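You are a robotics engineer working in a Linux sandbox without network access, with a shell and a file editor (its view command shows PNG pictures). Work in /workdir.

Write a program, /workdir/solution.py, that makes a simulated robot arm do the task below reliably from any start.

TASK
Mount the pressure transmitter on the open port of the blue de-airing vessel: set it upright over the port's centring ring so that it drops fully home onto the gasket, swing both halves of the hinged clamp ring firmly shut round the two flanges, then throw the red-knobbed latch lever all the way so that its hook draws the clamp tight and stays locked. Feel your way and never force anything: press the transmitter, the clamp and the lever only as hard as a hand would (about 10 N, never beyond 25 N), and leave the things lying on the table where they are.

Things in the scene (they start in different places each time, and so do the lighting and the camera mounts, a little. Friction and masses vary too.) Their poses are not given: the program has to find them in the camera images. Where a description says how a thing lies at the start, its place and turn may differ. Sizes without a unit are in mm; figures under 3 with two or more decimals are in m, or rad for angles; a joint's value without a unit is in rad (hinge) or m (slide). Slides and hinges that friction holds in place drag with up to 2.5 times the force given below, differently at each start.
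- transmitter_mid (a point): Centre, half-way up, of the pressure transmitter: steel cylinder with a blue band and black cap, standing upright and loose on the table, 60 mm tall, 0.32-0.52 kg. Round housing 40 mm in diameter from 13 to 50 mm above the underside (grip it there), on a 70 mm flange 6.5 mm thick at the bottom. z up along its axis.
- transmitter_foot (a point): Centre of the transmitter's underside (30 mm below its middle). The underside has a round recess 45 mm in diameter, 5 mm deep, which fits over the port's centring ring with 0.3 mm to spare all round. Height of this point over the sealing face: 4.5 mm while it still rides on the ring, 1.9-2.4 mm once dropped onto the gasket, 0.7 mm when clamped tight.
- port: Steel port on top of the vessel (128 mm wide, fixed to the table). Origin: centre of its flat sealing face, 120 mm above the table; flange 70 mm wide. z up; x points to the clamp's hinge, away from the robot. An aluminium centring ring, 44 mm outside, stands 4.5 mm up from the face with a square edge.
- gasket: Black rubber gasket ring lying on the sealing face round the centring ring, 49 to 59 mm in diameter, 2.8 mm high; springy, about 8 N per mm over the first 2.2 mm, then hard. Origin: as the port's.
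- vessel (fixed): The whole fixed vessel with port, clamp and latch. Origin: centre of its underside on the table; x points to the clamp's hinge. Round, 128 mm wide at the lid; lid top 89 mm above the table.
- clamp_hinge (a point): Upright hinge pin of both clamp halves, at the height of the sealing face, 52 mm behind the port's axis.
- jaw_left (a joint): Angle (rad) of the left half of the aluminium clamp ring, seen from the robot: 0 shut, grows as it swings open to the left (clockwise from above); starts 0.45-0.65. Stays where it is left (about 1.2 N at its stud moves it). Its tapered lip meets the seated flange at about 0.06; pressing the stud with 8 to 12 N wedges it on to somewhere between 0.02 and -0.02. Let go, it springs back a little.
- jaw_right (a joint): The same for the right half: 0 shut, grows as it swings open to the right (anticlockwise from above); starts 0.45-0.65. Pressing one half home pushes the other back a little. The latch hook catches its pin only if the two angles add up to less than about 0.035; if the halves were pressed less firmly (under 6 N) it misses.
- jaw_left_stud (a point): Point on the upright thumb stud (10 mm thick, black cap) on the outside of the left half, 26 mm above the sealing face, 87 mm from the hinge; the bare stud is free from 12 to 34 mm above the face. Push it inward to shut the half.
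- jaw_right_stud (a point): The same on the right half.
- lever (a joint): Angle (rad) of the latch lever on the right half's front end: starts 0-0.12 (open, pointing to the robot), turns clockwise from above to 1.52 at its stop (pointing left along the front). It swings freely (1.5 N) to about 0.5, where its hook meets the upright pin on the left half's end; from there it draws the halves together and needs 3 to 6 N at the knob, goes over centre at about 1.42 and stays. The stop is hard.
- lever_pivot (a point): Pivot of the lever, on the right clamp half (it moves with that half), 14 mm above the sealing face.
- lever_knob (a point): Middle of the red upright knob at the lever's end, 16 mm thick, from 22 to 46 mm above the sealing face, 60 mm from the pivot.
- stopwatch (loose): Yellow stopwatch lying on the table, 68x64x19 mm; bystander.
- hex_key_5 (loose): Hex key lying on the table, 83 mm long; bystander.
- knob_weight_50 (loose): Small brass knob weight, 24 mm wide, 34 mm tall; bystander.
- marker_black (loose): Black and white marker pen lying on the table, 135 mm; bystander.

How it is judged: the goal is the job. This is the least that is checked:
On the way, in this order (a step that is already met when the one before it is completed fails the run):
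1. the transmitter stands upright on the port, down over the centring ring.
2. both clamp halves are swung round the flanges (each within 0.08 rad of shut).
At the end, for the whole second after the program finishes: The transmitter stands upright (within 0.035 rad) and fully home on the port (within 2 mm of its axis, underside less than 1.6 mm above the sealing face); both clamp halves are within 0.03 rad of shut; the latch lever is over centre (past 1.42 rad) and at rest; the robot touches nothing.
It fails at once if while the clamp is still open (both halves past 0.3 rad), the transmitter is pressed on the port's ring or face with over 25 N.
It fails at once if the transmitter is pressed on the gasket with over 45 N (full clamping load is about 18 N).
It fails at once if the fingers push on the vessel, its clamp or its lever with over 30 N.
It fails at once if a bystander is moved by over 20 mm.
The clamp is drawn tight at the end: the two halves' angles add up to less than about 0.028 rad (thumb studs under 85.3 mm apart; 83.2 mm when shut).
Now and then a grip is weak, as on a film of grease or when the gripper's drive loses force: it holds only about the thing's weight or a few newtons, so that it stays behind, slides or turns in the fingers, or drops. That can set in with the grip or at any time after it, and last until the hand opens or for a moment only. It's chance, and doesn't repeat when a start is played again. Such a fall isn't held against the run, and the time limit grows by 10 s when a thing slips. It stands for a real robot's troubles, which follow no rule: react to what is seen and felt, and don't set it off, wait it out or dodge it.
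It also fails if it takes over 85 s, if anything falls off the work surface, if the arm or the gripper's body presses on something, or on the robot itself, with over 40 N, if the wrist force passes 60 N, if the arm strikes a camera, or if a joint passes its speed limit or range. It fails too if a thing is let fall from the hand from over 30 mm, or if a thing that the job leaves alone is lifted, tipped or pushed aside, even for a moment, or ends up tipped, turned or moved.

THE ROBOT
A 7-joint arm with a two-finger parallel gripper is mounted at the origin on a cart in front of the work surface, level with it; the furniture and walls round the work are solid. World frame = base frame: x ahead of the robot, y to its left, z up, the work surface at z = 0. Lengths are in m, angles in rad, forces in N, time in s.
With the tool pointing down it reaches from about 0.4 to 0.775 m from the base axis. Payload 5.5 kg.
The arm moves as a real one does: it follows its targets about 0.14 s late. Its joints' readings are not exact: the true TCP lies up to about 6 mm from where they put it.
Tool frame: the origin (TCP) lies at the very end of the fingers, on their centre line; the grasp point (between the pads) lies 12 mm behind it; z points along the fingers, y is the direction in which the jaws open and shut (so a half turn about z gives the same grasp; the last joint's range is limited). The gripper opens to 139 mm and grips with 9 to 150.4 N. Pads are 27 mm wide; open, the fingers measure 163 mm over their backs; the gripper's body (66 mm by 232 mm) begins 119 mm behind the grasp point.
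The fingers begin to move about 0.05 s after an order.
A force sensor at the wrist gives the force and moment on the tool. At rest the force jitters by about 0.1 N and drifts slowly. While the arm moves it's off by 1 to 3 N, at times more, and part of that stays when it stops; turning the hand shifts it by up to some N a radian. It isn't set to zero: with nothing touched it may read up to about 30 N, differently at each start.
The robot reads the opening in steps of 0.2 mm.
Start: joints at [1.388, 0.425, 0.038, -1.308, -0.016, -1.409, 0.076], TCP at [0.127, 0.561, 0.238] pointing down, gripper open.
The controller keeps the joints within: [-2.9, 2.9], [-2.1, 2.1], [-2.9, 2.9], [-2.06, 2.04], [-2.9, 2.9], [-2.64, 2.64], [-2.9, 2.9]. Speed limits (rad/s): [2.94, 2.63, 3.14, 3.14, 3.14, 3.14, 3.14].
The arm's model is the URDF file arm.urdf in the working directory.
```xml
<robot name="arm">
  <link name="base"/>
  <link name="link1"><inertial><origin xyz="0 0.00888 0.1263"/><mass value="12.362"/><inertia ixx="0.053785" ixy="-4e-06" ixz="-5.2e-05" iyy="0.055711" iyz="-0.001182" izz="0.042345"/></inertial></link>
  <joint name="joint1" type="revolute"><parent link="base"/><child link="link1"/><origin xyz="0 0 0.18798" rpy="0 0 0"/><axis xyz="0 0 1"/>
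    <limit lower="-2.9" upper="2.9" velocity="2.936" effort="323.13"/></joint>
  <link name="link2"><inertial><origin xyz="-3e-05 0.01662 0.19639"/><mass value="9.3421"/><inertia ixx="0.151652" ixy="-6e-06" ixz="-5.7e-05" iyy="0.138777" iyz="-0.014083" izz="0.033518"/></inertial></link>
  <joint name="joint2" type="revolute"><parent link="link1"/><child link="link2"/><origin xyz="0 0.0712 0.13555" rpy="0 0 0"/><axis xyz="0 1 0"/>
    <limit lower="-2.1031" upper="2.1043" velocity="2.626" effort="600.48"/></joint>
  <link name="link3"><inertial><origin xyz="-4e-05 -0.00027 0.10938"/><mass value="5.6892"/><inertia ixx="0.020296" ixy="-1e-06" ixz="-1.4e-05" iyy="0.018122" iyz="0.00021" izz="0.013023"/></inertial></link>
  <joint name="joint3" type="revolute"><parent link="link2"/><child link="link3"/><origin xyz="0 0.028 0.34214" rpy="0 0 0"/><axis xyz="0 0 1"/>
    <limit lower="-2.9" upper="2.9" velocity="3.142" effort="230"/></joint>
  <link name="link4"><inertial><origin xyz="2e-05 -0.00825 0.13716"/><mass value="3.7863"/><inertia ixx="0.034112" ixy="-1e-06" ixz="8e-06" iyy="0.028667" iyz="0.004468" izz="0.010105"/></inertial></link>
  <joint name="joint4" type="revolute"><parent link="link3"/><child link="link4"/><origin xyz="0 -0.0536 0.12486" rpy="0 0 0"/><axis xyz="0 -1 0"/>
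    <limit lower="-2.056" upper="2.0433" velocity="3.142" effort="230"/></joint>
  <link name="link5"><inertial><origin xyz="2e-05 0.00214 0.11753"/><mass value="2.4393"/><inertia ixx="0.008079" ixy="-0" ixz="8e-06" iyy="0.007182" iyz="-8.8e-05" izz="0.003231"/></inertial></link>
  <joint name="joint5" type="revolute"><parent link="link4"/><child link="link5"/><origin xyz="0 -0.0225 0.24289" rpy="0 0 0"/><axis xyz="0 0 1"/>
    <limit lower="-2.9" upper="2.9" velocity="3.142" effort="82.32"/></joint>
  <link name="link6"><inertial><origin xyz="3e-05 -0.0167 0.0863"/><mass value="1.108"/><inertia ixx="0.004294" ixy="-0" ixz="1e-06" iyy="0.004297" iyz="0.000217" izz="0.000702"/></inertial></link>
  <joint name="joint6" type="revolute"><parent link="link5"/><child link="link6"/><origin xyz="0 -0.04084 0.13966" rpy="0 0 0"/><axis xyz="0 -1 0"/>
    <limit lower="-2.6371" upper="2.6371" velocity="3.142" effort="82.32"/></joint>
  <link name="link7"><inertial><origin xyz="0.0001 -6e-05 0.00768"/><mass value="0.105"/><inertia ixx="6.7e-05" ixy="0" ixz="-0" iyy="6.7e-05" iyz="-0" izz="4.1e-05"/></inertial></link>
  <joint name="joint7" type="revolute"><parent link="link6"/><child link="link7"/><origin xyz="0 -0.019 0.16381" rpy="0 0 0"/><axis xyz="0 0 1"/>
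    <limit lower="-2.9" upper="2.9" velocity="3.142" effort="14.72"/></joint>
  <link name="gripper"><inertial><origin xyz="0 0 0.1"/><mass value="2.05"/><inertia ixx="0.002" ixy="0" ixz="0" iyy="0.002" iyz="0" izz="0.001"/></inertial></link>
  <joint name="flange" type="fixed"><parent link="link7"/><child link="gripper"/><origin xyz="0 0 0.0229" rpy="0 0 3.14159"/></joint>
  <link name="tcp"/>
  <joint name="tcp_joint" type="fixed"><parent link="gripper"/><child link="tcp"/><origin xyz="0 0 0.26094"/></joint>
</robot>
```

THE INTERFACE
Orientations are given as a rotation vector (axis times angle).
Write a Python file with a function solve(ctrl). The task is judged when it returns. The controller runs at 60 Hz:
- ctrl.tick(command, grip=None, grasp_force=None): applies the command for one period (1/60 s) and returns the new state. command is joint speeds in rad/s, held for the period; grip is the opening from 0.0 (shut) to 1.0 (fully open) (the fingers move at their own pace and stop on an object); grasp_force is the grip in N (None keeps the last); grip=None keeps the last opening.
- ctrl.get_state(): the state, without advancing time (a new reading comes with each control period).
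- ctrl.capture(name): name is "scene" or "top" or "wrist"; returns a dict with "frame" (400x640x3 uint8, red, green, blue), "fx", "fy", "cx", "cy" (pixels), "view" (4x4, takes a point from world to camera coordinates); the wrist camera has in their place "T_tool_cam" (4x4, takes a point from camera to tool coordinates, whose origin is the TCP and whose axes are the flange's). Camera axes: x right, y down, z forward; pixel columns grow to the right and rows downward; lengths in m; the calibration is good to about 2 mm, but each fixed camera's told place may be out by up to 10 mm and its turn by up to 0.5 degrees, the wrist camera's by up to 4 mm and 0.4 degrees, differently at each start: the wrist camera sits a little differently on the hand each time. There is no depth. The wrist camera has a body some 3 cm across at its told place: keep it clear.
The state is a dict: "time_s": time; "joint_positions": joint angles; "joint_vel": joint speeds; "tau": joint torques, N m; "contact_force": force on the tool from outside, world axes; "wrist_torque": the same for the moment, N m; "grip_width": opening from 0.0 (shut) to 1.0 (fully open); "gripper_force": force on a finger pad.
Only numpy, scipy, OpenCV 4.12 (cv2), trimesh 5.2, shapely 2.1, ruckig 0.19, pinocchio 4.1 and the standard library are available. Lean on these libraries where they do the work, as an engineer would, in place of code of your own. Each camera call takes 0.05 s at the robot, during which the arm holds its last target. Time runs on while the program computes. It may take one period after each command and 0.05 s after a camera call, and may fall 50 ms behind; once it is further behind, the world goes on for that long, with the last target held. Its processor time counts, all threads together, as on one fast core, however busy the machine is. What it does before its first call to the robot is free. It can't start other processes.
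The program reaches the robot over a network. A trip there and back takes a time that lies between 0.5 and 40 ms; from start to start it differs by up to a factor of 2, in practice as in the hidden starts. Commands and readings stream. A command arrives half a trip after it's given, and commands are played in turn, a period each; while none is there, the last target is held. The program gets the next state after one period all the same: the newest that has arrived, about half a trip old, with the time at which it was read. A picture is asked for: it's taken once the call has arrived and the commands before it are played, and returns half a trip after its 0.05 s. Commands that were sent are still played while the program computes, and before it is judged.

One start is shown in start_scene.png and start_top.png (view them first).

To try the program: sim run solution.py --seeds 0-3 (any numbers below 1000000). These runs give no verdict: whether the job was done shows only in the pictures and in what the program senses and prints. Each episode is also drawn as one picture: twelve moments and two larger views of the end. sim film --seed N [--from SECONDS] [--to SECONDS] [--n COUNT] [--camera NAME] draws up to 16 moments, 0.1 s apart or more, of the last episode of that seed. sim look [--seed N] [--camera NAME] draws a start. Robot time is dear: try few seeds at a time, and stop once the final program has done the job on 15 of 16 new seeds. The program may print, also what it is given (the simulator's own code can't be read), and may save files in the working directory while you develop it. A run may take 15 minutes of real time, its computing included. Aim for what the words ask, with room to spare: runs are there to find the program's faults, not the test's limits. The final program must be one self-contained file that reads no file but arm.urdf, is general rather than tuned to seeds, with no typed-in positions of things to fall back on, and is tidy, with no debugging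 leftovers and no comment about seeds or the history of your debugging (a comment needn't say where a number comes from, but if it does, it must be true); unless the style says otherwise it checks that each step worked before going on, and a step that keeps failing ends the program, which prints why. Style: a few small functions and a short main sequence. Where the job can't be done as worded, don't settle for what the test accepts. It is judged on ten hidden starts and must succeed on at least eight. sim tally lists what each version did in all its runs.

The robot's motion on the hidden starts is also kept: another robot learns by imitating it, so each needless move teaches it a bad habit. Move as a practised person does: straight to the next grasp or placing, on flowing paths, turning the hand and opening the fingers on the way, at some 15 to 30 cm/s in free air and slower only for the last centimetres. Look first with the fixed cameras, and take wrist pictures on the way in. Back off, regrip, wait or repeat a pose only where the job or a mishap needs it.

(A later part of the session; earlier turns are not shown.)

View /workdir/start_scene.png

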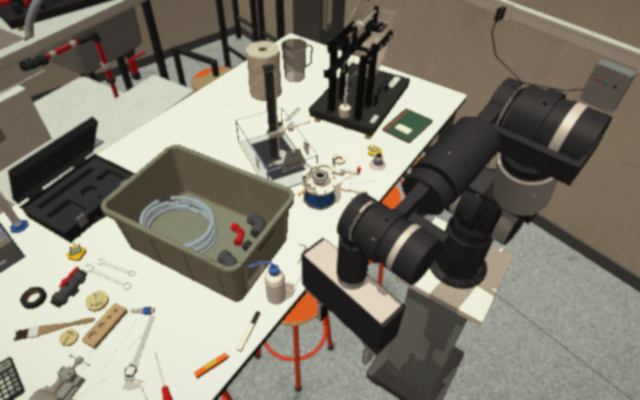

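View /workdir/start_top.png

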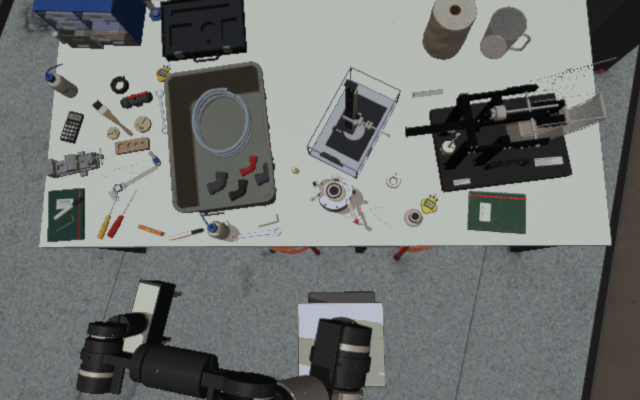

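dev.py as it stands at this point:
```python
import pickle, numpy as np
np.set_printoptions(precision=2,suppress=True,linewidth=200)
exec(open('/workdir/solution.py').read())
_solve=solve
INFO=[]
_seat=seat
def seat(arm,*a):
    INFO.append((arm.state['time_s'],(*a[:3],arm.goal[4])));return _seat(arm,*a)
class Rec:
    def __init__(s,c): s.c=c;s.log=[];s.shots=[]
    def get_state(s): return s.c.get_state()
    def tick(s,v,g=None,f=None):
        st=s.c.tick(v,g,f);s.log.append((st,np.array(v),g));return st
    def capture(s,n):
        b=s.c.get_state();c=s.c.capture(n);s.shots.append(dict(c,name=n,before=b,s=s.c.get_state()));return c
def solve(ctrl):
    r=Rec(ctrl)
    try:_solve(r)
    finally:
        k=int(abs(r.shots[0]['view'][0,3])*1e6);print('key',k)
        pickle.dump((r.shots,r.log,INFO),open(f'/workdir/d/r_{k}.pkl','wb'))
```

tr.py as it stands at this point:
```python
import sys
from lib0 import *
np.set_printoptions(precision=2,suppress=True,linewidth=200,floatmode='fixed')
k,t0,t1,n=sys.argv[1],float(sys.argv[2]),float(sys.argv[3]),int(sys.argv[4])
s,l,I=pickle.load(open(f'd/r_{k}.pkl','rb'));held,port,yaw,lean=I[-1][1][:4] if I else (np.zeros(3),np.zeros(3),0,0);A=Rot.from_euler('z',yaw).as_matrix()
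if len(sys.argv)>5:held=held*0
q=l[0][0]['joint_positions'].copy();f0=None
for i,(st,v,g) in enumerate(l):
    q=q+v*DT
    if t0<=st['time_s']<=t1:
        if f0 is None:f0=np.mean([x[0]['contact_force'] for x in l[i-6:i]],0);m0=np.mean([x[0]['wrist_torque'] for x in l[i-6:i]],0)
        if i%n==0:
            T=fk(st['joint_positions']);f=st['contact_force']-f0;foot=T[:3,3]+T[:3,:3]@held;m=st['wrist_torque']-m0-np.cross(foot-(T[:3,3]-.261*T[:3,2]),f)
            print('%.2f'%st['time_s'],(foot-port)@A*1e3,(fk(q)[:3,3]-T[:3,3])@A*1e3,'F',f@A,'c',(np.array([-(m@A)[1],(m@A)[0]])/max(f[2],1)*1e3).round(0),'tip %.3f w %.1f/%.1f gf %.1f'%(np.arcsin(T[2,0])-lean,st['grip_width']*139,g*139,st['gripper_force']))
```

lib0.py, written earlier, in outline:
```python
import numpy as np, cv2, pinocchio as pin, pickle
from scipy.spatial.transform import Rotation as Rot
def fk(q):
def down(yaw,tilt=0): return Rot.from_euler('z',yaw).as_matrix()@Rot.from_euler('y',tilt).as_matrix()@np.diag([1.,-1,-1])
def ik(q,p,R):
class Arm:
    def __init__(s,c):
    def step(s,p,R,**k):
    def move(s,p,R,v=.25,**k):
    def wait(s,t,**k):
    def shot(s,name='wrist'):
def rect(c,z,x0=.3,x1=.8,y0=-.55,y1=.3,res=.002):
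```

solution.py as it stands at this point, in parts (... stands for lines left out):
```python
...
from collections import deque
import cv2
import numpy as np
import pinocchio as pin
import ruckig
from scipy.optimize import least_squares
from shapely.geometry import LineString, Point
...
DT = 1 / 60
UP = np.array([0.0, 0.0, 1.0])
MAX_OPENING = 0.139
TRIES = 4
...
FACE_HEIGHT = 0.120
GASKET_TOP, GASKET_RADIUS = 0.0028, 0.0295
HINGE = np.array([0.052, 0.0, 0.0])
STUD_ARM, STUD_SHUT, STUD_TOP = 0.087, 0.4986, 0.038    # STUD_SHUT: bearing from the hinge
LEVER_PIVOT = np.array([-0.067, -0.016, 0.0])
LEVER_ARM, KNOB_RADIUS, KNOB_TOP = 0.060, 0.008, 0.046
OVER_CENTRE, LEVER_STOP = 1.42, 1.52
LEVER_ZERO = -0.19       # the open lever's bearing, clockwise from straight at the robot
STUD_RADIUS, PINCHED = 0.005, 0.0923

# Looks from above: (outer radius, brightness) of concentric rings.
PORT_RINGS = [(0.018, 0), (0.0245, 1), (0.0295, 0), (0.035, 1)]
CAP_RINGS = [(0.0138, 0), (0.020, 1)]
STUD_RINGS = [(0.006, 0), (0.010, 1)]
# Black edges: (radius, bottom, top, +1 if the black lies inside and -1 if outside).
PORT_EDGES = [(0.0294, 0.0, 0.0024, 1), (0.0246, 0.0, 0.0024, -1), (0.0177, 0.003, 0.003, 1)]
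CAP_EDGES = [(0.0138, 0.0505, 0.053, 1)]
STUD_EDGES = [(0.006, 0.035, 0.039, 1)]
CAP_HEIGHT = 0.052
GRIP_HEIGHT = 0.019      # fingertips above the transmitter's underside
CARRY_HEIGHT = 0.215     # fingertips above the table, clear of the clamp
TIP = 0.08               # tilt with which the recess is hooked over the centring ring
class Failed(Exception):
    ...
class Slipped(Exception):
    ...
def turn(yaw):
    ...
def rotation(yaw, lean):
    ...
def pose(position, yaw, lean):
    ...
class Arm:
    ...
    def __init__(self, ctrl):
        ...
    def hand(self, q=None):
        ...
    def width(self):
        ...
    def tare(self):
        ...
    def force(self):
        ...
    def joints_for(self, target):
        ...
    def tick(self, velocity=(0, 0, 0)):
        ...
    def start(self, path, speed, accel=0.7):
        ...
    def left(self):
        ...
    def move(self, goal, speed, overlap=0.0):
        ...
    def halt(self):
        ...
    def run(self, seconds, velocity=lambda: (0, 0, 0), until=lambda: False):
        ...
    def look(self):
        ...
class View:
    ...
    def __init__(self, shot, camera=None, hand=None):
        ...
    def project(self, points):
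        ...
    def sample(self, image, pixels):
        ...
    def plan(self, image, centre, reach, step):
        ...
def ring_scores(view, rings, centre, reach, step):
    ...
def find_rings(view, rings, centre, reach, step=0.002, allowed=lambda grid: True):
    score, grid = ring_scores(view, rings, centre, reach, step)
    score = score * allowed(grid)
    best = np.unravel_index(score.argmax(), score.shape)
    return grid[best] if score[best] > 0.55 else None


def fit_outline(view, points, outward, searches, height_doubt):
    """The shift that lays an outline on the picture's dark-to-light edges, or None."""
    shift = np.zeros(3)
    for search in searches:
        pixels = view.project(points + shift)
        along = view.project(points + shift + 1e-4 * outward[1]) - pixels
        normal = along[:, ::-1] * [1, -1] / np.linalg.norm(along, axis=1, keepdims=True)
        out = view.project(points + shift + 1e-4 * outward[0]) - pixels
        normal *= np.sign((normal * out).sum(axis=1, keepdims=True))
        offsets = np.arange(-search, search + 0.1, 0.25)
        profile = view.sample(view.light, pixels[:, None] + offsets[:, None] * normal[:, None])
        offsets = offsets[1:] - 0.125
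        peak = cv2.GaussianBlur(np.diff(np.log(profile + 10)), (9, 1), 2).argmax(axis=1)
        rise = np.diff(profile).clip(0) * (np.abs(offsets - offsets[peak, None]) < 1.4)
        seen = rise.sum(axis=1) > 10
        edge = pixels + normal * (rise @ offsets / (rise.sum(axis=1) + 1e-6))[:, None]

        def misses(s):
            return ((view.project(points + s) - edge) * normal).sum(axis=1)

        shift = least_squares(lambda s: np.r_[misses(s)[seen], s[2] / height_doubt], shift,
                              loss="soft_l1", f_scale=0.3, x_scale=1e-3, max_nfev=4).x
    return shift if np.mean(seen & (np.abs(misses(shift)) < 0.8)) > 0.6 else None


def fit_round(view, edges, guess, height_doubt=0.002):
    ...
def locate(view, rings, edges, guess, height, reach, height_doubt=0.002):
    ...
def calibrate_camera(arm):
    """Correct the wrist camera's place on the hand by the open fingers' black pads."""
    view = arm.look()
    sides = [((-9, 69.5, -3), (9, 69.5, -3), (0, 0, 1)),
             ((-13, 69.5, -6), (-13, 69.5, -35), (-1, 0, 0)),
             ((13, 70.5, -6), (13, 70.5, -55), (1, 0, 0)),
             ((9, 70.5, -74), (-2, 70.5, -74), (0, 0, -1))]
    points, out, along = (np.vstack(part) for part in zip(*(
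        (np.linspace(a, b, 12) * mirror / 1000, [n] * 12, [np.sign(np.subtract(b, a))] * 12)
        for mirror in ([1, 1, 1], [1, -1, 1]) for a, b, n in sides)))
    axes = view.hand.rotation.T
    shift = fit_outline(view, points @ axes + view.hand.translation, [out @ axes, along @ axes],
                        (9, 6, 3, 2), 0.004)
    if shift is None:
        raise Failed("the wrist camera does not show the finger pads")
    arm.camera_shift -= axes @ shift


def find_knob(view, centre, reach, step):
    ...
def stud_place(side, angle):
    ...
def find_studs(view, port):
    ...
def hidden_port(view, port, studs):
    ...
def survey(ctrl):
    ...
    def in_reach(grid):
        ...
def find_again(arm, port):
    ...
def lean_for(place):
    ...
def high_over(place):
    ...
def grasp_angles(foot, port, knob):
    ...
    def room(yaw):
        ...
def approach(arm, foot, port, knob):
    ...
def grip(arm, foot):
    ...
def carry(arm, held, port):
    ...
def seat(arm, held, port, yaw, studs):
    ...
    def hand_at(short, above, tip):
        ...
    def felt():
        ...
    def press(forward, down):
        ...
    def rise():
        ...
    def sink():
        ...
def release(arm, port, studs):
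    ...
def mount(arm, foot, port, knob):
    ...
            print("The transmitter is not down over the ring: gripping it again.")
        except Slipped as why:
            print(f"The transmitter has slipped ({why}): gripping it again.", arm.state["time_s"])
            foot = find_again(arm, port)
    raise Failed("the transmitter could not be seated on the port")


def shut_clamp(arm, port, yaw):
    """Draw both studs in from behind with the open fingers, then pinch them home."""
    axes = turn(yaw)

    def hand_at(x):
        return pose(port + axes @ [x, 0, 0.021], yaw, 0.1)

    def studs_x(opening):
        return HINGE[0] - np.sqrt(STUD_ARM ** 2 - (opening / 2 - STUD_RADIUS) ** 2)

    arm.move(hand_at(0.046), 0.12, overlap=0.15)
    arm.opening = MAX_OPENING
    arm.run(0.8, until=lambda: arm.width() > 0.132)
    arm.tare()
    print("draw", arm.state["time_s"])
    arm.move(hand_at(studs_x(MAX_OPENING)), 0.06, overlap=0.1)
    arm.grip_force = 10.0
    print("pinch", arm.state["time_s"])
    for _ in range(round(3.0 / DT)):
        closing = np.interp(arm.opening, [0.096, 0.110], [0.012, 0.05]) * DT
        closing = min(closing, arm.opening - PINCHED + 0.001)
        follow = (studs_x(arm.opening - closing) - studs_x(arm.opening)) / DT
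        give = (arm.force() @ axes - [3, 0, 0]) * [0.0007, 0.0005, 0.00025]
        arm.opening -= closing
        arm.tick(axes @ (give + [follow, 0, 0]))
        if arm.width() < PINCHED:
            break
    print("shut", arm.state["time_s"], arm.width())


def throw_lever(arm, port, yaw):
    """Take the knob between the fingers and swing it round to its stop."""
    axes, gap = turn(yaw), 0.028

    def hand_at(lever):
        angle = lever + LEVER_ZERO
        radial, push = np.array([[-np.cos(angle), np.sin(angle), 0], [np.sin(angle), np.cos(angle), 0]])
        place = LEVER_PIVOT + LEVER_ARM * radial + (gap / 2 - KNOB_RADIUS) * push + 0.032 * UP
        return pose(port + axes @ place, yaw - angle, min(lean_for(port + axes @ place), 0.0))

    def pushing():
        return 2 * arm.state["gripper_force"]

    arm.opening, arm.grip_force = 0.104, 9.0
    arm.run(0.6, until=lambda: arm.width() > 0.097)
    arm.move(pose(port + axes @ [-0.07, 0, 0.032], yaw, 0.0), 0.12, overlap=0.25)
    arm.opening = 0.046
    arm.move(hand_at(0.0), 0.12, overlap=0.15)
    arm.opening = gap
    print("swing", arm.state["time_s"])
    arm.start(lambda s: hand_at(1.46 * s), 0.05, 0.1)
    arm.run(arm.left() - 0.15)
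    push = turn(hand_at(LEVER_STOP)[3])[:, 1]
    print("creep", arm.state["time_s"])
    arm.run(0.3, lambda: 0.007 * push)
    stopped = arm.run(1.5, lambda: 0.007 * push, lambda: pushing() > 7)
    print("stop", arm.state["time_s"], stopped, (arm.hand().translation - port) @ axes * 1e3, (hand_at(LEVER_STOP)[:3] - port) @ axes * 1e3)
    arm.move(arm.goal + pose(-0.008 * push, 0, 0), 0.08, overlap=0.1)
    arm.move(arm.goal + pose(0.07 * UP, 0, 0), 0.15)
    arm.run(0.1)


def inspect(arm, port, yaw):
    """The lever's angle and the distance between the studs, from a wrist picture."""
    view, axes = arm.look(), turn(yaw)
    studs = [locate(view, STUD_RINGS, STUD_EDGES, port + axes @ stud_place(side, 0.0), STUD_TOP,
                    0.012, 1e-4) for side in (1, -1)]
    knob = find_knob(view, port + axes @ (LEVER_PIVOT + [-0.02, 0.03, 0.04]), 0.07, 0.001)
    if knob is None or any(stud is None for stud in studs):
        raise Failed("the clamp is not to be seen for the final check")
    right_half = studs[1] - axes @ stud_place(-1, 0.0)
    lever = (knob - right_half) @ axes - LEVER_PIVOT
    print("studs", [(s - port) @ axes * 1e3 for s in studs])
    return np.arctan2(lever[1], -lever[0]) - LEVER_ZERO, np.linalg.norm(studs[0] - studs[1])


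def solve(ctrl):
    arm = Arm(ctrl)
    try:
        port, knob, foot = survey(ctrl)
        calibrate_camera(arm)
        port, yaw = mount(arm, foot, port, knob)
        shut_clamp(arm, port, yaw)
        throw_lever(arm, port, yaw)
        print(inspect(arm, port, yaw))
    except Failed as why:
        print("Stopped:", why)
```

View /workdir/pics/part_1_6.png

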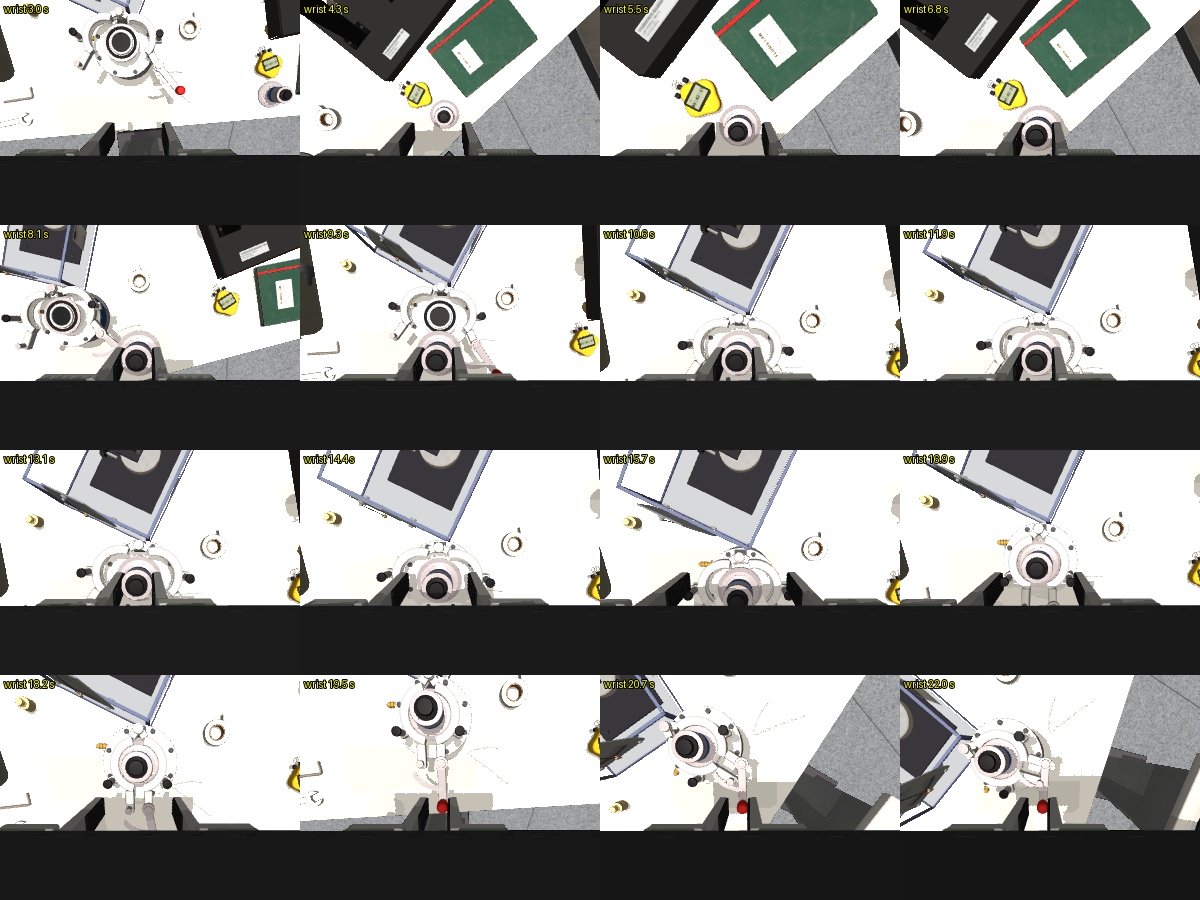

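```bash
cd /workdir; python - <<'E'
s=open('solution.py').read()
def rep(a,b):
    global s
    assert s.count(a)==1,(s.count(a),a);s=s.replace(a,b)
rep('''    sides = [((-9, 69.5, -3), (9, 69.5, -3), (0, 0, 1)),''','''    sides = [((-9, 69.5, -1.2), (9, 69.5, -1.2), (0, 0, 1)),''')
rep("((9, 70.5, -74), (-2, 70.5, -74)","((9, 70.5, -72.2), (-2, 70.5, -72.2)")
a=s.index('def shut_clamp(');b=s.index('def inspect(')
s=s[:a]+'''def studs_x(opening):
    """How far along the port's x the studs stand when they lie against pads this far apart."""
    return HINGE[0] - np.sqrt(STUD_ARM ** 2 - (opening / 2 - STUD_RADIUS) ** 2)


def pinch(arm, axes):
    """Close the fingers on the studs, the hand going along with them; True once the clamp is shut."""
    def follow():
        closing = np.interp(arm.opening, [0.096, 0.110], [0.012, 0.05]) * DT
        before, arm.opening = arm.opening, max(arm.opening - closing, PINCHED - 0.0004)
        give = (arm.force() @ axes - [3, 0, 0]) * [0.0007, 0.0005, 0.00025]
        return axes @ (give + [(studs_x(arm.opening) - studs_x(before)) / DT, 0, 0])

    arm.grip_force = 11.0
    arm.run(2.2, follow, lambda: arm.width() < PINCHED)
    print("shut", arm.state["time_s"], arm.width(), arm.state["gripper_force"])
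    return arm.width() < PINCHED + 0.0015 and arm.state["gripper_force"] > 2


def shut_clamp(arm, port, yaw):
    """Draw both studs in from behind with the open fingers, then pinch them home."""
    axes = turn(yaw)

    def hand_at(x):
        return pose(port + axes @ [x, 0, 0.021], yaw, 0.1)

    arm.move(hand_at(0.046), 0.12, overlap=0.15)
    arm.opening = MAX_OPENING
    if not arm.run(1.0, until=lambda: arm.width() > 0.132):
        raise Failed("the fingers do not open behind the studs")
    arm.tare()
    arm.move(hand_at(studs_x(MAX_OPENING)), 0.06, overlap=0.1)
    for _ in range(TRIES):
        if pinch(arm, axes):
            return
        print("The clamp is not shut: pinching it again.")
        arm.opening = min(arm.width() + 0.012, MAX_OPENING)
        arm.run(0.3)
        arm.move(hand_at(studs_x(arm.opening)), 0.06)
    raise Failed("the clamp does not shut")


def at_knob(port, yaw, lever):
    """The hand's pose with the knob between the fingers, against the pad that pushes it."""
    angle = lever + LEVER_ZERO
    place = port + turn(yaw) @ (LEVER_PIVOT + turn(-angle) @ [-LEVER_ARM, KNOB_PLAY, 0.032])
    return pose(place, yaw - angle, min(lean_for(place), 0.0))


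def reach_knob(arm, port, yaw):
    """Let go of the studs and slide the fingers either side of the open lever's knob."""
    arm.opening = 0.104
    arm.run(0.6, until=lambda: arm.width() > 0.097)
    arm.move(pose(port + turn(yaw) @ [-0.07, 0, 0.032], yaw, 0.0), 0.12, overlap=0.25)
    arm.opening = 0.046
    arm.move(at_knob(port, yaw, 0.0), 0.12, overlap=0.15)


def throw_lever(arm, port, yaw, start):
    """Swing the lever from `start` over centre, feel on to its stop, and lift the hand off."""
    def pushing():
        return 2 * arm.state["gripper_force"]    # one pad's load reads as half

    arm.opening, arm.grip_force = 2 * (KNOB_RADIUS + KNOB_PLAY), 9.0
    push = turn(at_knob(port, yaw, LEVER_STOP)[3])[:, 1]
    arm.start(lambda s: at_knob(port, yaw, start + (1.47 - start) * s), 0.05, 0.1)
    if arm.run(arm.left() - 0.2, until=lambda: pushing() > 15):
        arm.halt()
    else:
        arm.run(0.3, lambda: 0.007 * push)
        arm.run(1.5, lambda: 0.007 * push, lambda: pushing() > 7)
    print("stop", arm.state["time_s"], pushing(), (arm.hand().translation - port) @ turn(yaw) * 1e3)
    arm.move(arm.goal - pose(turn(arm.goal[3]) @ [0, 0.008, 0], 0, 0), 0.08, overlap=0.1)
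    arm.move(arm.goal + pose(0.07 * UP, 0, 0), 0.15)
    arm.run(0.1)


'''+s[b:s.index('def solve(')]+'''def latch(arm, port, yaw):
    """Throw the lever, again if it has stopped short, and check that the clamp is tight."""
    reach_knob(arm, port, yaw)
    start = 0.0
    for _ in range(TRIES):
        throw_lever(arm, port, yaw, start)
        lever, spacing = inspect(arm, port, yaw)
        print("final", lever, spacing)
        if spacing > TIGHT:
            raise Failed("the hook has not drawn the clamp tight")
        if lever > OVER_CENTRE + 0.03:
            return
        print("The lever is not over centre: throwing it again.")
        start = lever - 0.1
        arm.move(at_knob(port, yaw, start) + pose(0.03 * UP, 0, 0), 0.12, overlap=0.1)
        arm.move(at_knob(port, yaw, start), 0.06)
    raise Failed("the lever does not go over centre")


def solve(ctrl):
    arm = Arm(ctrl)
    try:
        port, knob, foot = survey(ctrl)
        calibrate_camera(arm)
        port, yaw = mount(arm, foot, port, knob)
        shut_clamp(arm, port, yaw)
        latch(arm, port, yaw)
        print("The transmitter is mounted and the clamp is latched.")
    except Failed as why:
        print("Stopped:", why)
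'''
rep("STUD_RADIUS, PINCHED = 0.005, 0.0923","STUD_RADIUS, PINCHED, TIGHT, KNOB_PLAY = 0.005, 0.0929, 0.0850, 0.006")
open('solution.py','w').write(s)
E
sim run dev.py --seeds 8-15 | grep -v "drawn\|printed"
```

```text
seed 8: ran (27.0 s, 0.14 s of it while the program computed)
  peaks (forces smoothed over 0.04 s; joint_speed as a share of its limit): {'wrist_N': 9.56, 'joint_speed': 0.3}
    The transmitter has slipped (it slid out of the fingers): gripping it again. 6.3583
    held [-1.8  -0.03 19.15] [-2.84 -0.44 22.44] port [529.85  -8.27 120.35]
    drift [ 0.29  0.62 -0.  ]
    touch 14.3 0.7509167833468795
    caught 15.3167 True [ 0.16 -0.12  2.87]
    level 16.5 [0.04 0.27 0.9 ] [-5.97 -0.62 10.53]
    released [-0.04  0.38  1.91]
    shut 20.0417 0.09283837058399425 4.961312860250473
    stop 24.3083 7.013626545667648 [-75.33  43.87  32.14]
    studs [array([-23.98,  41.65,  -0.  ]), array([-24.39, -41.23,   0.  ])]
    final 1.5043505806114277 0.08288071737014782
    The transmitter is mounted and the clamp is latched.
    key 100971
seed 9: ran (23.21 s, 0.07 s of it while the program computed)
  peaks (forces smoothed over 0.04 s; joint_speed as a share of its limit): {'wrist_N': 9.19, 'joint_speed': 0.3}
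    held [-0.83 -0.26 19.26] [-2.33 -0.41 18.88] port [577.12 -68.65 120.79]
    drift [0.02 0.25 0.  ]
    touch 10.7333 1.3878588557300915
    caught 11.5833 True [-0.09  0.24  3.6 ]
    level 12.7667 [-0.21  0.22  1.38] [-5.13 -0.13  9.83]
    released [-0.14  0.33  1.97]
    shut 16.3167 0.09283837058399425 6.11358068883419
    stop 20.6 7.006024271249771 [-75.25  43.89  32.17]
    studs [array([-23.69,  41.72,   0.  ]), array([-24.31, -40.92,   0.  ])]
    final 1.5132457633799283 0.08264288624703826
    The transmitter is mounted and the clamp is latched.
    key 112051
seed 10: ran (23.2 s, 0.07 s of it while the program computed)
  peaks (forces smoothed over 0.04 s; joint_speed as a share of its limit): {'wrist_N': 10.08, 'joint_speed': 0.29}
    held [-0.32 -0.31 19.31] [-1.89 -0.55 19.96] port [579.33 -80.71 119.49]
    drift [-0.06  0.37 -0.  ]
    touch 10.65 1.7519200294688915
    caught 11.55 True [ 0.09 -0.32  4.03]
    level 12.7167 [-0.14 -0.25  1.77] [-5.04 -0.08  9.95]
    released [-0.03 -0.12  1.98]
    shut 16.2667 0.09283837058399425 6.1830295622348785
    stop 20.5833 7.320021539926529 [-74.97  43.94  32.18]
    studs [array([-22.52,  42.02,   0.  ]), array([-23.05, -41.13,   0.  ])]
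    final 1.5010604199971065 0.08314962794921615
    The transmitter is mounted and the clamp is latched.
    key 99482
seed 11: ran (23.72 s, 0.1 s of it while the program computed)
  peaks (forces smoothed over 0.04 s; joint_speed as a share of its limit): {'wrist_N': 10.7, 'joint_speed': 0.29}
    held [-0.17  0.04 19.27] [-1.85 -0.6  20.28] port [545.07  10.99 120.02]
    drift [ 0.01  1.08 -0.  ]
    touch 11.275 0.41950297948463616
    caught 12.175 True [-0.33  0.25  2.54]
    level 13.3417 [-0.5   0.45  0.44] [-5.61  1.88 10.78]
    released [0.11 0.33 1.92]
    shut 16.8833 0.09283837058399425 6.060914620757103
    stop 21.1167 7.2629982233047485 [-75.52  44.32  32.15]
    studs [array([-23.85,  42.17,  -0.  ]), array([-23.9 , -40.82,   0.  ])]
    final 1.4981590997051935 0.08299347913826167
    The transmitter is mounted and the clamp is latched.
    key 94460
seed 12: ran (23.69 s, 0.11 s of it while the program computed)
  peaks (forces smoothed over 0.04 s; joint_speed as a share of its limit): {'wrist_N': 9.88, 'joint_speed': 0.3}
    held [-0.56 -0.4  19.29] [-1.82 -0.51 19.82] port [536.31 -29.79 120.49]
    drift [ 0.15  0.61 -0.  ]
    touch 11.1583 0.6935420014180117
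    caught 12.0417 True [-0.07 -0.25  2.92]
    level 13.2083 [-0.3  -0.03  0.52] [-5.   -0.51  8.08]
    released [ 0.05 -0.09  1.83]
    shut 16.7667 0.09283837058399425 4.408969134092331
    stop 21.0667 7.248228192329407 [-75.    44.13  32.16]
    studs [array([-23.16,  41.95,   0.  ]), array([-23.91, -40.62,   0.  ])]
    final 1.5158101099413965 0.08257786636498758
    The transmitter is mounted and the clamp is latched.
    key 85476
seed 13: ran (23.19 s, 0.12 s of it while the program computed)
  peaks (forces smoothed over 0.04 s; joint_speed as a share of its limit): {'wrist_N': 11.88, 'joint_speed': 0.3}
    held [-0.77 -0.38 19.28] [-2.08 -0.49 19.18] port [485.35 -43.94 120.76]
    drift [-0.06  0.72  0.  ]
    touch 10.9583 0.8188630055970693
    caught 11.7083 True [-0.41  0.12  3.1 ]
    level 12.8917 [-0.45  0.41  0.79] [-4.03 -1.35  9.1 ]
    released [-0.03  0.29  1.89]
    shut 16.425 0.09283837058399425 5.177246779203415
    stop 20.575 7.116244733333588 [-75.49  43.9   32.18]
    studs [array([-23.95,  41.67,   0.  ]), array([-24.76, -41.01,   0.  ])]
    final 1.5093393640900405 0.08267831322826803
    The transmitter is mounted and the clamp is latched.
    key 120655
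seed 14: ran (24.65 s, 0.11 s of it while the program computed)
  peaks (forces smoothed over 0.04 s; joint_speed as a share of its limit): {'wrist_N': 10.29, 'joint_speed': 0.3}
    held [-4.01 -0.35 18.88] [-4.85 -0.39 17.7 ] port [575.8  -56.11 121.03]
    drift [-0.17 -0.03  0.  ]
    touch 11.7417 1.6252082986649863
    caught 12.9083 True [0.45 0.28 3.68]
    level 14.0917 [0.13 0.16 1.73] [-4.62 -1.23  7.44]
    released [-0.06  0.17  1.98]
    shut 17.675 0.09283837058399425 8.177903294563293
    stop 22.025 7.303143739700317 [-75.12  43.95  32.18]
    studs [array([-23.07,  42.17,   0.  ]), array([-24.  , -40.71,   0.  ])]
    final 1.5150451378475132 0.08288253533951398
    The transmitter is mounted and the clamp is latched.
    key 119227
seed 15: ran (23.53 s, 0.12 s of it while the program computed)
  peaks (forces smoothed over 0.04 s; joint_speed as a share of its limit): {'wrist_N': 10.87, 'joint_speed': 0.31}
    held [-1.16 -0.27 19.28] [-1.88 -0.43 18.86] port [498.65 -93.7  120.19]
    drift [0.69 0.72 0.  ]
    touch 10.6083 1.8211427401313585
    caught 11.825 True [0.78 0.06 3.91]
    level 13.0083 [ 0.47 -0.05  1.84] [-5.87  1.   10.72]
    released [ 0.38 -0.07  2.  ]
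    shut 16.575 0.09283837058399425 6.324762850999832
    stop 20.9083 7.1442800760269165 [-75.03  44.03  32.14]
    Stopped: the clamp is not to be seen for the final check
    key 114529
8 run
```

```bash
cd /workdir; python tr.py 100971 5.3 9.2 3 t | cut -c1-120; python - <<'E'
from lib0 import *
s,l,I=pickle.load(open('d/r_114529.pkl','rb'));s2=pickle.load(open('d/r_100971.pkl','rb'))[0]
cv2.imwrite('pics/w.png',np.hstack([cv2.resize(c['frame'][60:290,180:440],None,fx=3,fy=3,interpolation=cv2.INTER_CUBIC) for c in(s[-1],s2[3])])[...,::-1])
E
```

View /workdir/pics/w.png

```text
5.33 [-126.75 -333.01  -79.42] [  0.45   0.13 -13.58] F [-0.62 -0.28  0.16] c [158.00  68.00] tip 0.001 w 68.0/68.0 gf 0
5.38 [-126.70 -332.99  -84.36] [  0.41   0.10 -12.65] F [-0.82 -0.90 -0.80] c [235.00 205.00] tip 0.001 w 68.0/68.0 gf 0
5.42 [-126.69 -332.99  -89.08] [  0.39   0.10 -10.67] F [ 0.07 -1.05  0.47] c [-11.00 278.00] tip 0.001 w 68.0/68.0 gf 0
5.47 [-126.75 -332.91  -93.40] [ 0.45  0.02 -7.70] F [ 0.20 -0.61 -0.62] c [-33.00 131.00] tip 0.001 w 68.0/68.0 gf 0.0
5.53 [-126.91 -332.75  -96.98] [ 0.62 -0.13 -4.54] F [ 0.00 -0.78 -1.11] c [ 11.00 176.00] tip -0.000 w 68.0/68.0 gf 0.0
5.58 [-127.05 -332.63  -99.52] [ 0.75 -0.26 -2.05] F [-0.30 -0.37 -0.86] c [84.00 89.00] tip -0.001 w 68.0/68.0 gf 0.0
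5.62 [-127.05 -332.63 -100.88] [ 0.75 -0.25 -0.68] F [-0.01 -0.20 -0.52] c [ 8.00 44.00] tip -0.001 w 68.0/0.0 gf 0.0
5.67 [-126.85 -332.79 -101.30] [ 0.56 -0.09 -0.26] F [-0.45 -0.55 -0.50] c [118.00 130.00] tip 0.000 w 63.3/0.0 gf 0.0
5.72 [-126.58 -333.02 -101.30] [ 0.28  0.13 -0.26] F [-0.05 -0.50 -0.19] c [ 15.00 115.00] tip 0.001 w 52.0/0.0 gf 0.0
5.78 [-126.36 -333.11 -101.29] [ 0.07  0.22 -0.27] F [-3.60 -3.73 -0.88] c [-110.00  146.00] tip 0.001 w 39.4/0.0 gf 60.
5.83 [-126.36 -333.12 -101.31] [ 0.06  0.23 -0.26] F [-0.10 -0.22  1.71] c [-28.00  63.00] tip 0.002 w 39.0/0.0 gf 60.0
5.88 [-126.35 -333.14 -101.30] [ 0.05  0.25 -0.18] F [-0.61 -0.11  2.62] c [-22.00  33.00] tip 0.002 w 39.0/0.0 gf 60.0
5.92 [-126.38 -333.13 -101.31] [0.08 0.25 0.45] F [-0.45 -0.02  2.96] c [-22.00  29.00] tip 0.002 w 39.0/0.0 gf 60.0
5.97 [-126.36 -333.13 -101.30] [0.02 0.28 2.10] F [ 0.32 -0.50  0.62] c [-78.00  80.00] tip 0.002 w 39.2/0.0 gf 33.7
6.03 [-126.29 -333.19 -101.13] [-0.10  0.40  5.14] F [-0.19 -0.93 -1.58] c [ -9.00 222.00] tip 0.002 w 39.6/0.0 gf 15.0
6.08 [-126.52 -332.90 -100.52] [0.06 0.19 9.49] F [ 0.05 -1.45 -2.19] c [ 54.00 240.00] tip 0.001 w 39.6/0.0 gf 13.7
6.12 [-127.24 -332.13  -98.81] [ 0.68 -0.48 14.49] F [-0.46 -1.62 -2.37] c [-27.00 215.00] tip -0.001 w 39.6/0.0 gf 13.5
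6.17 [-127.60 -331.64  -95.38] [ 0.91 -0.83 19.51] F [-0.28 -0.54 -2.67] c [-130.00  -91.00] tip -0.002 w 39.6/0.0 gf 13
6.22 [-127.68 -331.56  -90.01] [ 0.82 -0.75 24.29] F [-0.70 -0.41 -2.28] c [110.00  -5.00] tip -0.002 w 39.6/0.0 gf 13.5
6.28 [-127.60 -331.67  -82.72] [ 0.57 -0.45 28.45] F [-0.87 -0.92 -2.55] c [86.00 30.00] tip -0.002 w 39.4/0.0 gf 13.5
6.33 [-127.46 -331.80  -73.71] [ 0.23 -0.13 31.67] F [ 0.00  0.27 -2.99] c [-177.00 -337.00] tip -0.001 w 39.0/0.0 gf 13
6.38 [-127.30 -331.82  -63.29] [-0.12  0.10 33.73] F [ 1.03  0.63 -1.58] c [-188.00 -171.00] tip -0.000 w 18.8/90.0 gf 0
6.42 [-127.08 -331.89  -51.74] [-0.34  0.16 22.19] F [-0.20 -0.07  0.12] c [ 57.00 105.00] tip 0.001 w 9.1/90.0 gf 0.0
6.47 [-126.27 -332.55  -40.58] [-1.15  0.83 11.02] F [-0.06 -0.81  3.53] c [-10.00  77.00] tip 0.005 w 17.0/90.0 gf 0.0
6.53 [-125.21 -333.46  -32.43] [-2.21  1.73  2.87] F [ 0.09 -1.19  3.32] c [-4.00 90.00] tip 0.009 w 29.2/90.0 gf 0.0
6.58 [-124.97 -333.64  -28.27] [-2.45  1.92 -1.29] F [ 0.59 -0.57  2.72] c [-53.00  51.00] tip 0.011 w 43.0/90.0 gf 0.0
6.62 [-125.57 -333.15  -27.34] [-1.85  1.42 -2.22] F [ 0.53 -0.22  1.45] c [-98.00  28.00] tip 0.009 w 57.5/90.0 gf 0.0
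6.67 [-126.45 -332.41  -27.89] [-0.97  0.68 -1.67] F [-0.28 -0.01  0.56] c [44.00 26.00] tip 0.006 w 72.0/90.0 gf 0.0
6.72 [-127.11 -331.86  -28.77] [-0.31  0.14 -0.79] F [ 0.27 -0.31  0.34] c [-92.00  96.00] tip 0.004 w 83.5/90.0 gf 0.0
6.78 [-127.51 -331.54  -29.57] [ 0.09 -0.18  0.01] F [ 0.12 -0.47  0.36] c [-44.00 124.00] tip 0.002 w 87.7/90.0 gf 0.0
6.83 [-127.71 -331.40  -30.05] [ 0.29 -0.33  0.49] F [ 0.13 -0.46 -0.04] c [-34.00 115.00] tip 0.001 w 89.2/90.0 gf 0.0
6.88 [-127.77 -331.39  -30.22] [ 0.35 -0.34  0.67] F [ 0.17 -0.74 -0.01] c [-42.00 169.00] tip 0.000 w 89.7/90.0 gf 0.0
6.92 [-127.74 -331.47  -30.17] [ 0.32 -0.25  0.61] F [ 0.37 -0.51  0.39] c [-95.00 123.00] tip 0.000 w 89.9/90.0 gf 0.0
7.03 [-127.66 -331.57  -30.06] [ 0.25 -0.15  0.50] F [ 0.33 -0.35  0.12] c [-87.00  68.00] tip 0.000 w 89.9/68.0 gf 0.0
7.08 [-127.65 -331.58  -30.04] [ 0.24 -0.15  0.28] F [ 0.23 -0.38 -0.01] c [-52.00  84.00] tip 0.000 w 89.6/68.0 gf 0.0
7.13 [-127.65 -331.58  -30.04] [ 0.25 -0.17 -0.63] F [ 0.23 -0.37  0.12] c [-65.00  81.00] tip 0.000 w 81.9/68.0 gf 0.0
7.18 [-127.64 -331.58  -30.05] [ 0.28 -0.21 -2.63] F [ 0.27 -0.44  0.08] c [-64.00 106.00] tip 0.000 w 73.0/68.0 gf 0.0
7.23 [-127.60 -331.63  -30.04] [ 0.29 -0.23 -5.50] F [-0.52  0.10  0.10] c [70.00 34.00] tip 0.001 w 69.7/68.0 gf 0.0
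7.28 [-127.04 -332.19  -30.42] [-0.22  0.27 -8.30] F [ 0.48 -0.57  0.32] c [-107.00  131.00] tip 0.002 w 68.6/68.0 gf 0.
7.33 [-126.57 -332.71  -31.90] [-0.63  0.72 -9.80] F [ 0.62 -0.93  0.58] c [-132.00  217.00] tip 0.004 w 68.2/68.0 gf 0.
7.38 [-126.59 -332.83  -34.47] [-0.57  0.79 -9.48] F [-0.30 -0.77  0.16] c [ 97.00 184.00] tip 0.004 w 68.0/68.0 gf 0.0
7.43 [-126.82 -332.67  -37.64] [-0.32  0.61 -7.43] F [-0.62 -0.37  0.31] c [161.00  87.00] tip 0.003 w 68.0/68.0 gf 0.0
7.55 [-127.48 -331.72  -44.00] [ 0.34 -0.35 -1.38] F [-0.05 -0.42 -0.12] c [  3.00 113.00] tip -0.001 w 68.0/68.0 gf 0.0
7.60 [-127.55 -331.59  -45.20] [ 0.40 -0.47 -0.41] F [-0.04 -0.12  0.09] c [-2.00 36.00] tip -0.002 w 68.0/68.0 gf 0.0
7.65 [-127.39 -331.67  -45.54] [ 0.23 -0.39 -0.97] F [-0.03  0.11  0.26] c [  8.00 -23.00] tip -0.001 w 68.0/68.0 gf 0.0
7.70 [-127.18 -331.93  -45.61] [ 0.02 -0.13 -3.03] F [-0.12 -0.07  0.65] c [26.00 27.00] tip -0.001 w 68.0/68.0 gf 0.0
7.75 [-126.90 -332.24  -45.82] [-0.26  0.18 -6.36] F [ 0.19 -0.02  1.28] c [-47.00  19.00] tip 0.001 w 68.0/68.0 gf 0.0
7.80 [-126.58 -332.59  -46.67] [ -0.58   0.53 -10.02] F [ 0.12 -0.14  2.13] c [-25.00  25.00] tip 0.002 w 68.0/68.0 gf 0
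7.85 [-126.34 -332.88  -48.67] [ -0.82   0.82 -12.96] F [-0.10 -0.09  1.82] c [ 8.00 17.00] tip 0.004 w 68.0/68.0 gf 0.0
7.90 [-126.25 -332.93  -52.04] [ -0.90   0.87 -14.60] F [ 0.22 -0.64  1.02] c [-55.00 157.00] tip 0.004 w 68.0/68.0 gf 0
7.95 [-126.44 -332.79  -56.54] [ -0.72   0.73 -15.09] F [-0.27 -0.71  1.04] c [ 57.00 179.00] tip 0.003 w 68.0/68.0 gf 0
8.00 [-126.75 -332.52  -61.75] [ -0.41   0.46 -14.88] F [ 0.03 -0.04  1.19] c [-16.00  13.00] tip 0.002 w 68.0/68.0 gf 0
8.05 [-127.07 -332.25  -67.19] [ -0.09   0.20 -14.44] F [ 0.14 -0.19  0.21] c [-40.00  45.00] tip 0.001 w 68.0/68.0 gf 0
8.10 [-127.32 -332.08  -72.62] [  0.16   0.02 -14.02] F [-0.76  0.36  0.91] c [179.00 -78.00] tip -0.000 w 68.0/68.0 gf 
8.15 [-127.44 -331.98  -77.85] [  0.28  -0.08 -13.67] F [-0.57 -1.03  0.71] c [137.00 270.00] tip -0.001 w 68.0/68.0 gf 
8.20 [-127.48 -332.01  -82.86] [  0.32  -0.05 -12.98] F [-0.59 -1.38  0.78] c [145.00 354.00] tip -0.001 w 68.0/68.0 gf 
8.25 [-127.46 -331.99  -87.68] [  0.30  -0.07 -11.37] F [-0.36 -0.65 -0.14] c [105.00 143.00] tip -0.001 w 68.0/68.0 gf 
8.30 [-127.47 -331.96  -92.16] [ 0.32 -0.10 -8.66] F [ 0.47 -0.65  0.38] c [-122.00  152.00] tip -0.001 w 68.0/68.0 gf 0
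8.35 [-127.56 -331.79  -96.02] [ 0.40 -0.27 -5.48] F [ 0.55 -0.10 -0.60] c [-134.00    5.00] tip -0.001 w 68.0/68.0 gf 0
8.40 [-127.69 -331.62  -98.93] [ 0.54 -0.44 -2.68] F [ 0.31 -0.43 -0.67] c [-66.00 108.00] tip -0.002 w 68.0/68.0 gf 0.0
8.45 [-127.72 -331.60 -100.66] [ 0.56 -0.46 -0.96] F [-0.27 -0.01 -0.46] c [67.00 -6.00] tip -0.002 w 68.0/0.0 gf 0.0
8.50 [-127.60 -331.73 -101.33] [ 0.44 -0.33 -0.29] F [-0.40 -0.06 -0.35] c [98.00  9.00] tip -0.002 w 65.8/0.0 gf 0.0
8.55 [-127.31 -331.99 -101.37] [ 0.15 -0.07 -0.24] F [-0.09 -0.35  0.78] c [20.00 80.00] tip -0.001 w 56.2/0.0 gf 0.0
8.60 [-127.13 -332.16 -101.37] [-0.02  0.11 -0.25] F [-0.32 -0.58  0.86] c [ 75.00 149.00] tip 0.000 w 43.2/0.0 gf 0.0
8.65 [-127.09 -332.18 -101.38] [-0.07  0.12 -0.24] F [-0.43  0.19  2.86] c [ 1.00 23.00] tip 0.000 w 39.0/0.0 gf 60.0
8.70 [-127.08 -332.17 -101.38] [-0.08  0.11 -0.21] F [-0.61  0.52  3.72] c [ 3.00 29.00] tip 0.000 w 39.0/0.0 gf 60.0
8.75 [-127.08 -332.17 -101.39] [-0.09  0.12  0.18] F [-0.64  0.77  4.59] c [-3.00 21.00] tip 0.000 w 39.0/0.0 gf 60.0
8.80 [-127.08 -332.18 -101.38] [-0.10  0.15  1.42] F [-0.60  0.64  4.40] c [-3.00 23.00] tip 0.000 w 39.0/0.0 gf 60.0
8.85 [-127.08 -332.18 -101.32] [-0.14  0.18  4.02] F [-0.29 -0.24 -3.69] c [39.00 86.00] tip 0.000 w 39.0/0.0 gf 60.0
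8.90 [-127.06 -332.16 -100.90] [-0.22  0.23  7.97] F [ 1.07 -0.93 -4.07] c [-163.00   87.00] tip 0.001 w 39.0/0.0 gf 60.
8.95 [-127.83 -331.35  -99.73] [ 0.46 -0.50 12.93] F [ 0.63 -0.70 -4.93] c [-200.00  172.00] tip -0.002 w 39.0/0.0 gf 60
9.00 [-128.41 -330.57  -97.01] [ 0.93 -1.16 18.08] F [-0.16 -0.61 -5.24] c [-21.00 173.00] tip -0.004 w 39.0/0.0 gf 60.0
9.05 [-128.50 -330.31  -92.32] [ 0.88 -1.27 22.99] F [ 0.25  0.09 -5.30] c [-65.00 -10.00] tip -0.004 w 39.0/0.0 gf 60.0
9.10 [-128.43 -330.50  -85.61] [ 0.66 -0.92 27.37] F [-0.32 -1.07 -4.69] c [ 80.00 259.00] tip -0.004 w 39.0/0.0 gf 60.0
9.15 [-128.26 -330.74  -77.10] [ 0.32 -0.50 30.87] F [ 0.05 -0.94 -4.32] c [ -1.00 208.00] tip -0.003 w 39.0/0.0 gf 60.0
9.20 [-128.15 -330.88  -67.12] [ 0.03 -0.18 33.35] F [-0.41 -0.45 -5.32] c [128.00  74.00] tip -0.002 w 39.0/0.0 gf 60.0
```

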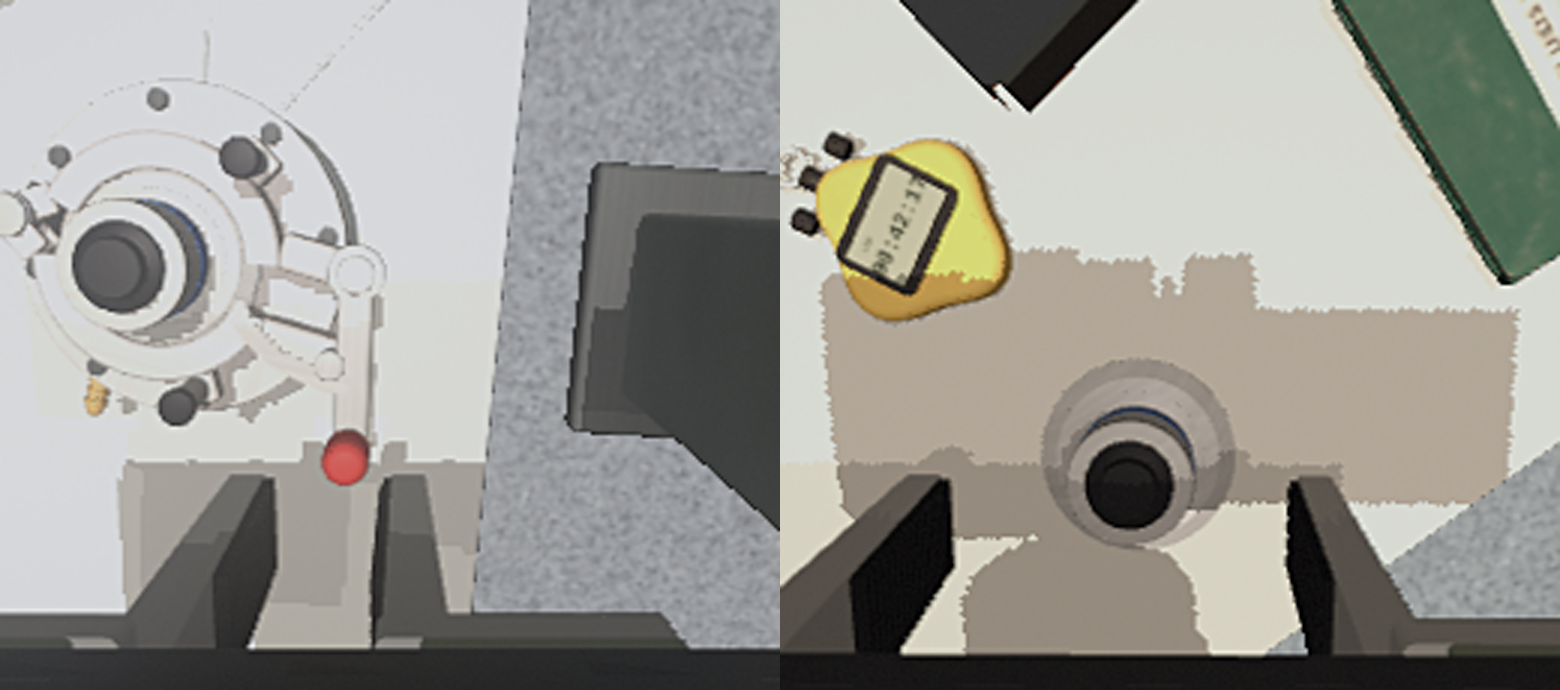

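```bash
cd /workdir; cat > marg.py <<'E'
import pickle,glob,numpy as np,sys
np.set_printoptions(precision=2,suppress=True,linewidth=220)
src=open('solution.py').read()
src=src.replace("    return grid[best] if","    L.append('s%.2f'%score[best])\n    return grid[best] if").replace("    return shift if","    L.append('i%.2f'%np.mean(seen & (np.abs(misses(shift)) < 0.8)))\n    return shift if").replace('print("studs"','(lambda *a:0)("studs"')
src=src.replace("    red = (","    L.append('r%.2f'%redness[np.unravel_index(patch.argmax(), patch.shape)])\n    red = (")
L=[];exec(src)
class Fake:
    def __init__(s,d):s.d=d
    def get_state(s):return s.d['s']
    def capture(s,n):return s.d
for f in sorted(glob.glob('d/r_*')):
    d=pickle.load(open(f,'rb'))
    if len(d)<3 or len(d[0])!=7:continue
    s,l,I=d;held,port,yaw,_=I[-1][1];L.clear()
    c=Fake(s[0]);a=Arm(c);P,K,X=survey(c);L.append('|');c.d=s[1];calibrate_camera(a);L.append('|')
    c.d=s[2];locate(a.look(),CAP_RINGS,CAP_EDGES,X,CAP_HEIGHT,.035,.0005);L.append('|')
    c.d=s[3];v=a.look();locate(v,CAP_RINGS,CAP_EDGES,v.hand.act(held),CAP_HEIGHT,.015,.01);p=locate(v,PORT_RINGS,PORT_EDGES,P,GASKET_TOP,.03,.005);y,st=find_studs(v,p);L.append('|')
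    c.d=s[4];hidden_port(a.look(),p,st);L.append('|')
    c.d=s[5];v=a.look();p=hidden_port(v,p,st);locate(v,CAP_RINGS,CAP_EDGES,p+.002*UP,CAP_HEIGHT,.015,.0005);L.append('|')
    c.d=s[6]
    try:r=np.array(inspect(a,p,y))*[1,1e3]
    except Failed:r=None
    print(f[4:-4].rjust(6),' '.join(L).replace('0.','.'),r)
E
python marg.py
```

```text
107186 s.67 r.58 s.68 | i.91 | s.91 i1.00 | s.83 i1.00 s.74 i1.00 i1.00 i.94 | i1.00 i1.00 | i1.00 i1.00 s.91 i1.00 | s.67 i.94 s.64 i.85 r.57 [ 1.52 81.73]
112051 s.63 r.60 s.70 | i.99 | s.75 i1.00 | s.80 i1.00 s.81 i1.00 i.96 i.90 | i.94 i.96 | i1.00 i.98 s.80 i1.00 | s.60 i.96 s.57 i.83 r.31 [ 1.51 82.64]
114529 s.59 r.47 s.63 | i.91 | s.78 i1.00 | s.85 i1.00 s.80 i1.00 i.96 i.92 | i.96 i.94 | i.96 i.98 s.87 i1.00 | s.59 i1.00 s.54 r.44 None
119227 s.68 r.66 s.64 | i.97 | s.73 i1.00 | s.83 i1.00 s.76 i.99 i.96 i.94 | i1.00 i.94 | i1.00 i1.00 s.86 i1.00 | s.61 i1.00 s.59 i.77 r.36 [ 1.52 82.88]
120655 s.64 r.55 s.66 | i.99 | s.82 i1.00 | s.86 i1.00 s.69 i1.00 i1.00 i.96 | i1.00 i1.00 | i1.00 i1.00 s.88 i1.00 | s.73 i1.00 s.62 i.85 r.44 [ 1.51 82.68]
 71956 s.64 r.51 s.67 | i.96 | s.86 i1.00 | s.85 i1.00 s.76 i1.00 i1.00 i.90 | i1.00 i1.00 | i1.00 i1.00 s.90 i1.00 | s.73 i1.00 s.69 i.94 r.58 [ 1.52 81.74]
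 82648 s.66 r.58 s.68 | i.96 | s.90 i1.00 | s.85 i1.00 s.82 i1.00 i1.00 i.90 | i1.00 i1.00 | i1.00 i1.00 s.90 i1.00 | s.73 i1.00 s.63 i.90 r.58 [ 1.52 81.81]
 85476 s.69 r.58 s.71 | i.95 | s.89 i1.00 | s.88 i1.00 s.86 i1.00 i1.00 i1.00 | i1.00 i1.00 | i1.00 i1.00 s.93 i1.00 | s.66 i1.00 s.64 i.85 r.56 [ 1.52 82.58]
 94460 s.67 r.64 s.76 | i.96 | s.88 i1.00 | s.86 i1.00 s.92 i1.00 i1.00 i.98 | i1.00 i1.00 | i1.00 i1.00 s.91 i1.00 | s.73 i1.00 s.73 i1.00 r.58 [ 1.5  82.99]
 99482 s.63 r.56 s.64 | i.93 | s.88 i1.00 | s.90 i1.00 s.83 i1.00 i1.00 i.98 | i1.00 i1.00 | i1.00 i1.00 s.92 i1.00 | s.77 i1.00 s.74 i.92 r.54 [ 1.5  83.15]
 99931 s.65 r.61 s.72 | i.92 | s.92 i1.00 | s.86 i1.00 s.77 i1.00 i1.00 i.81 | i1.00 i1.00 | i1.00 i1.00 s.92 i1.00 | s.79 i1.00 s.58 i.88 r.57 [ 1.52 82.07]
```

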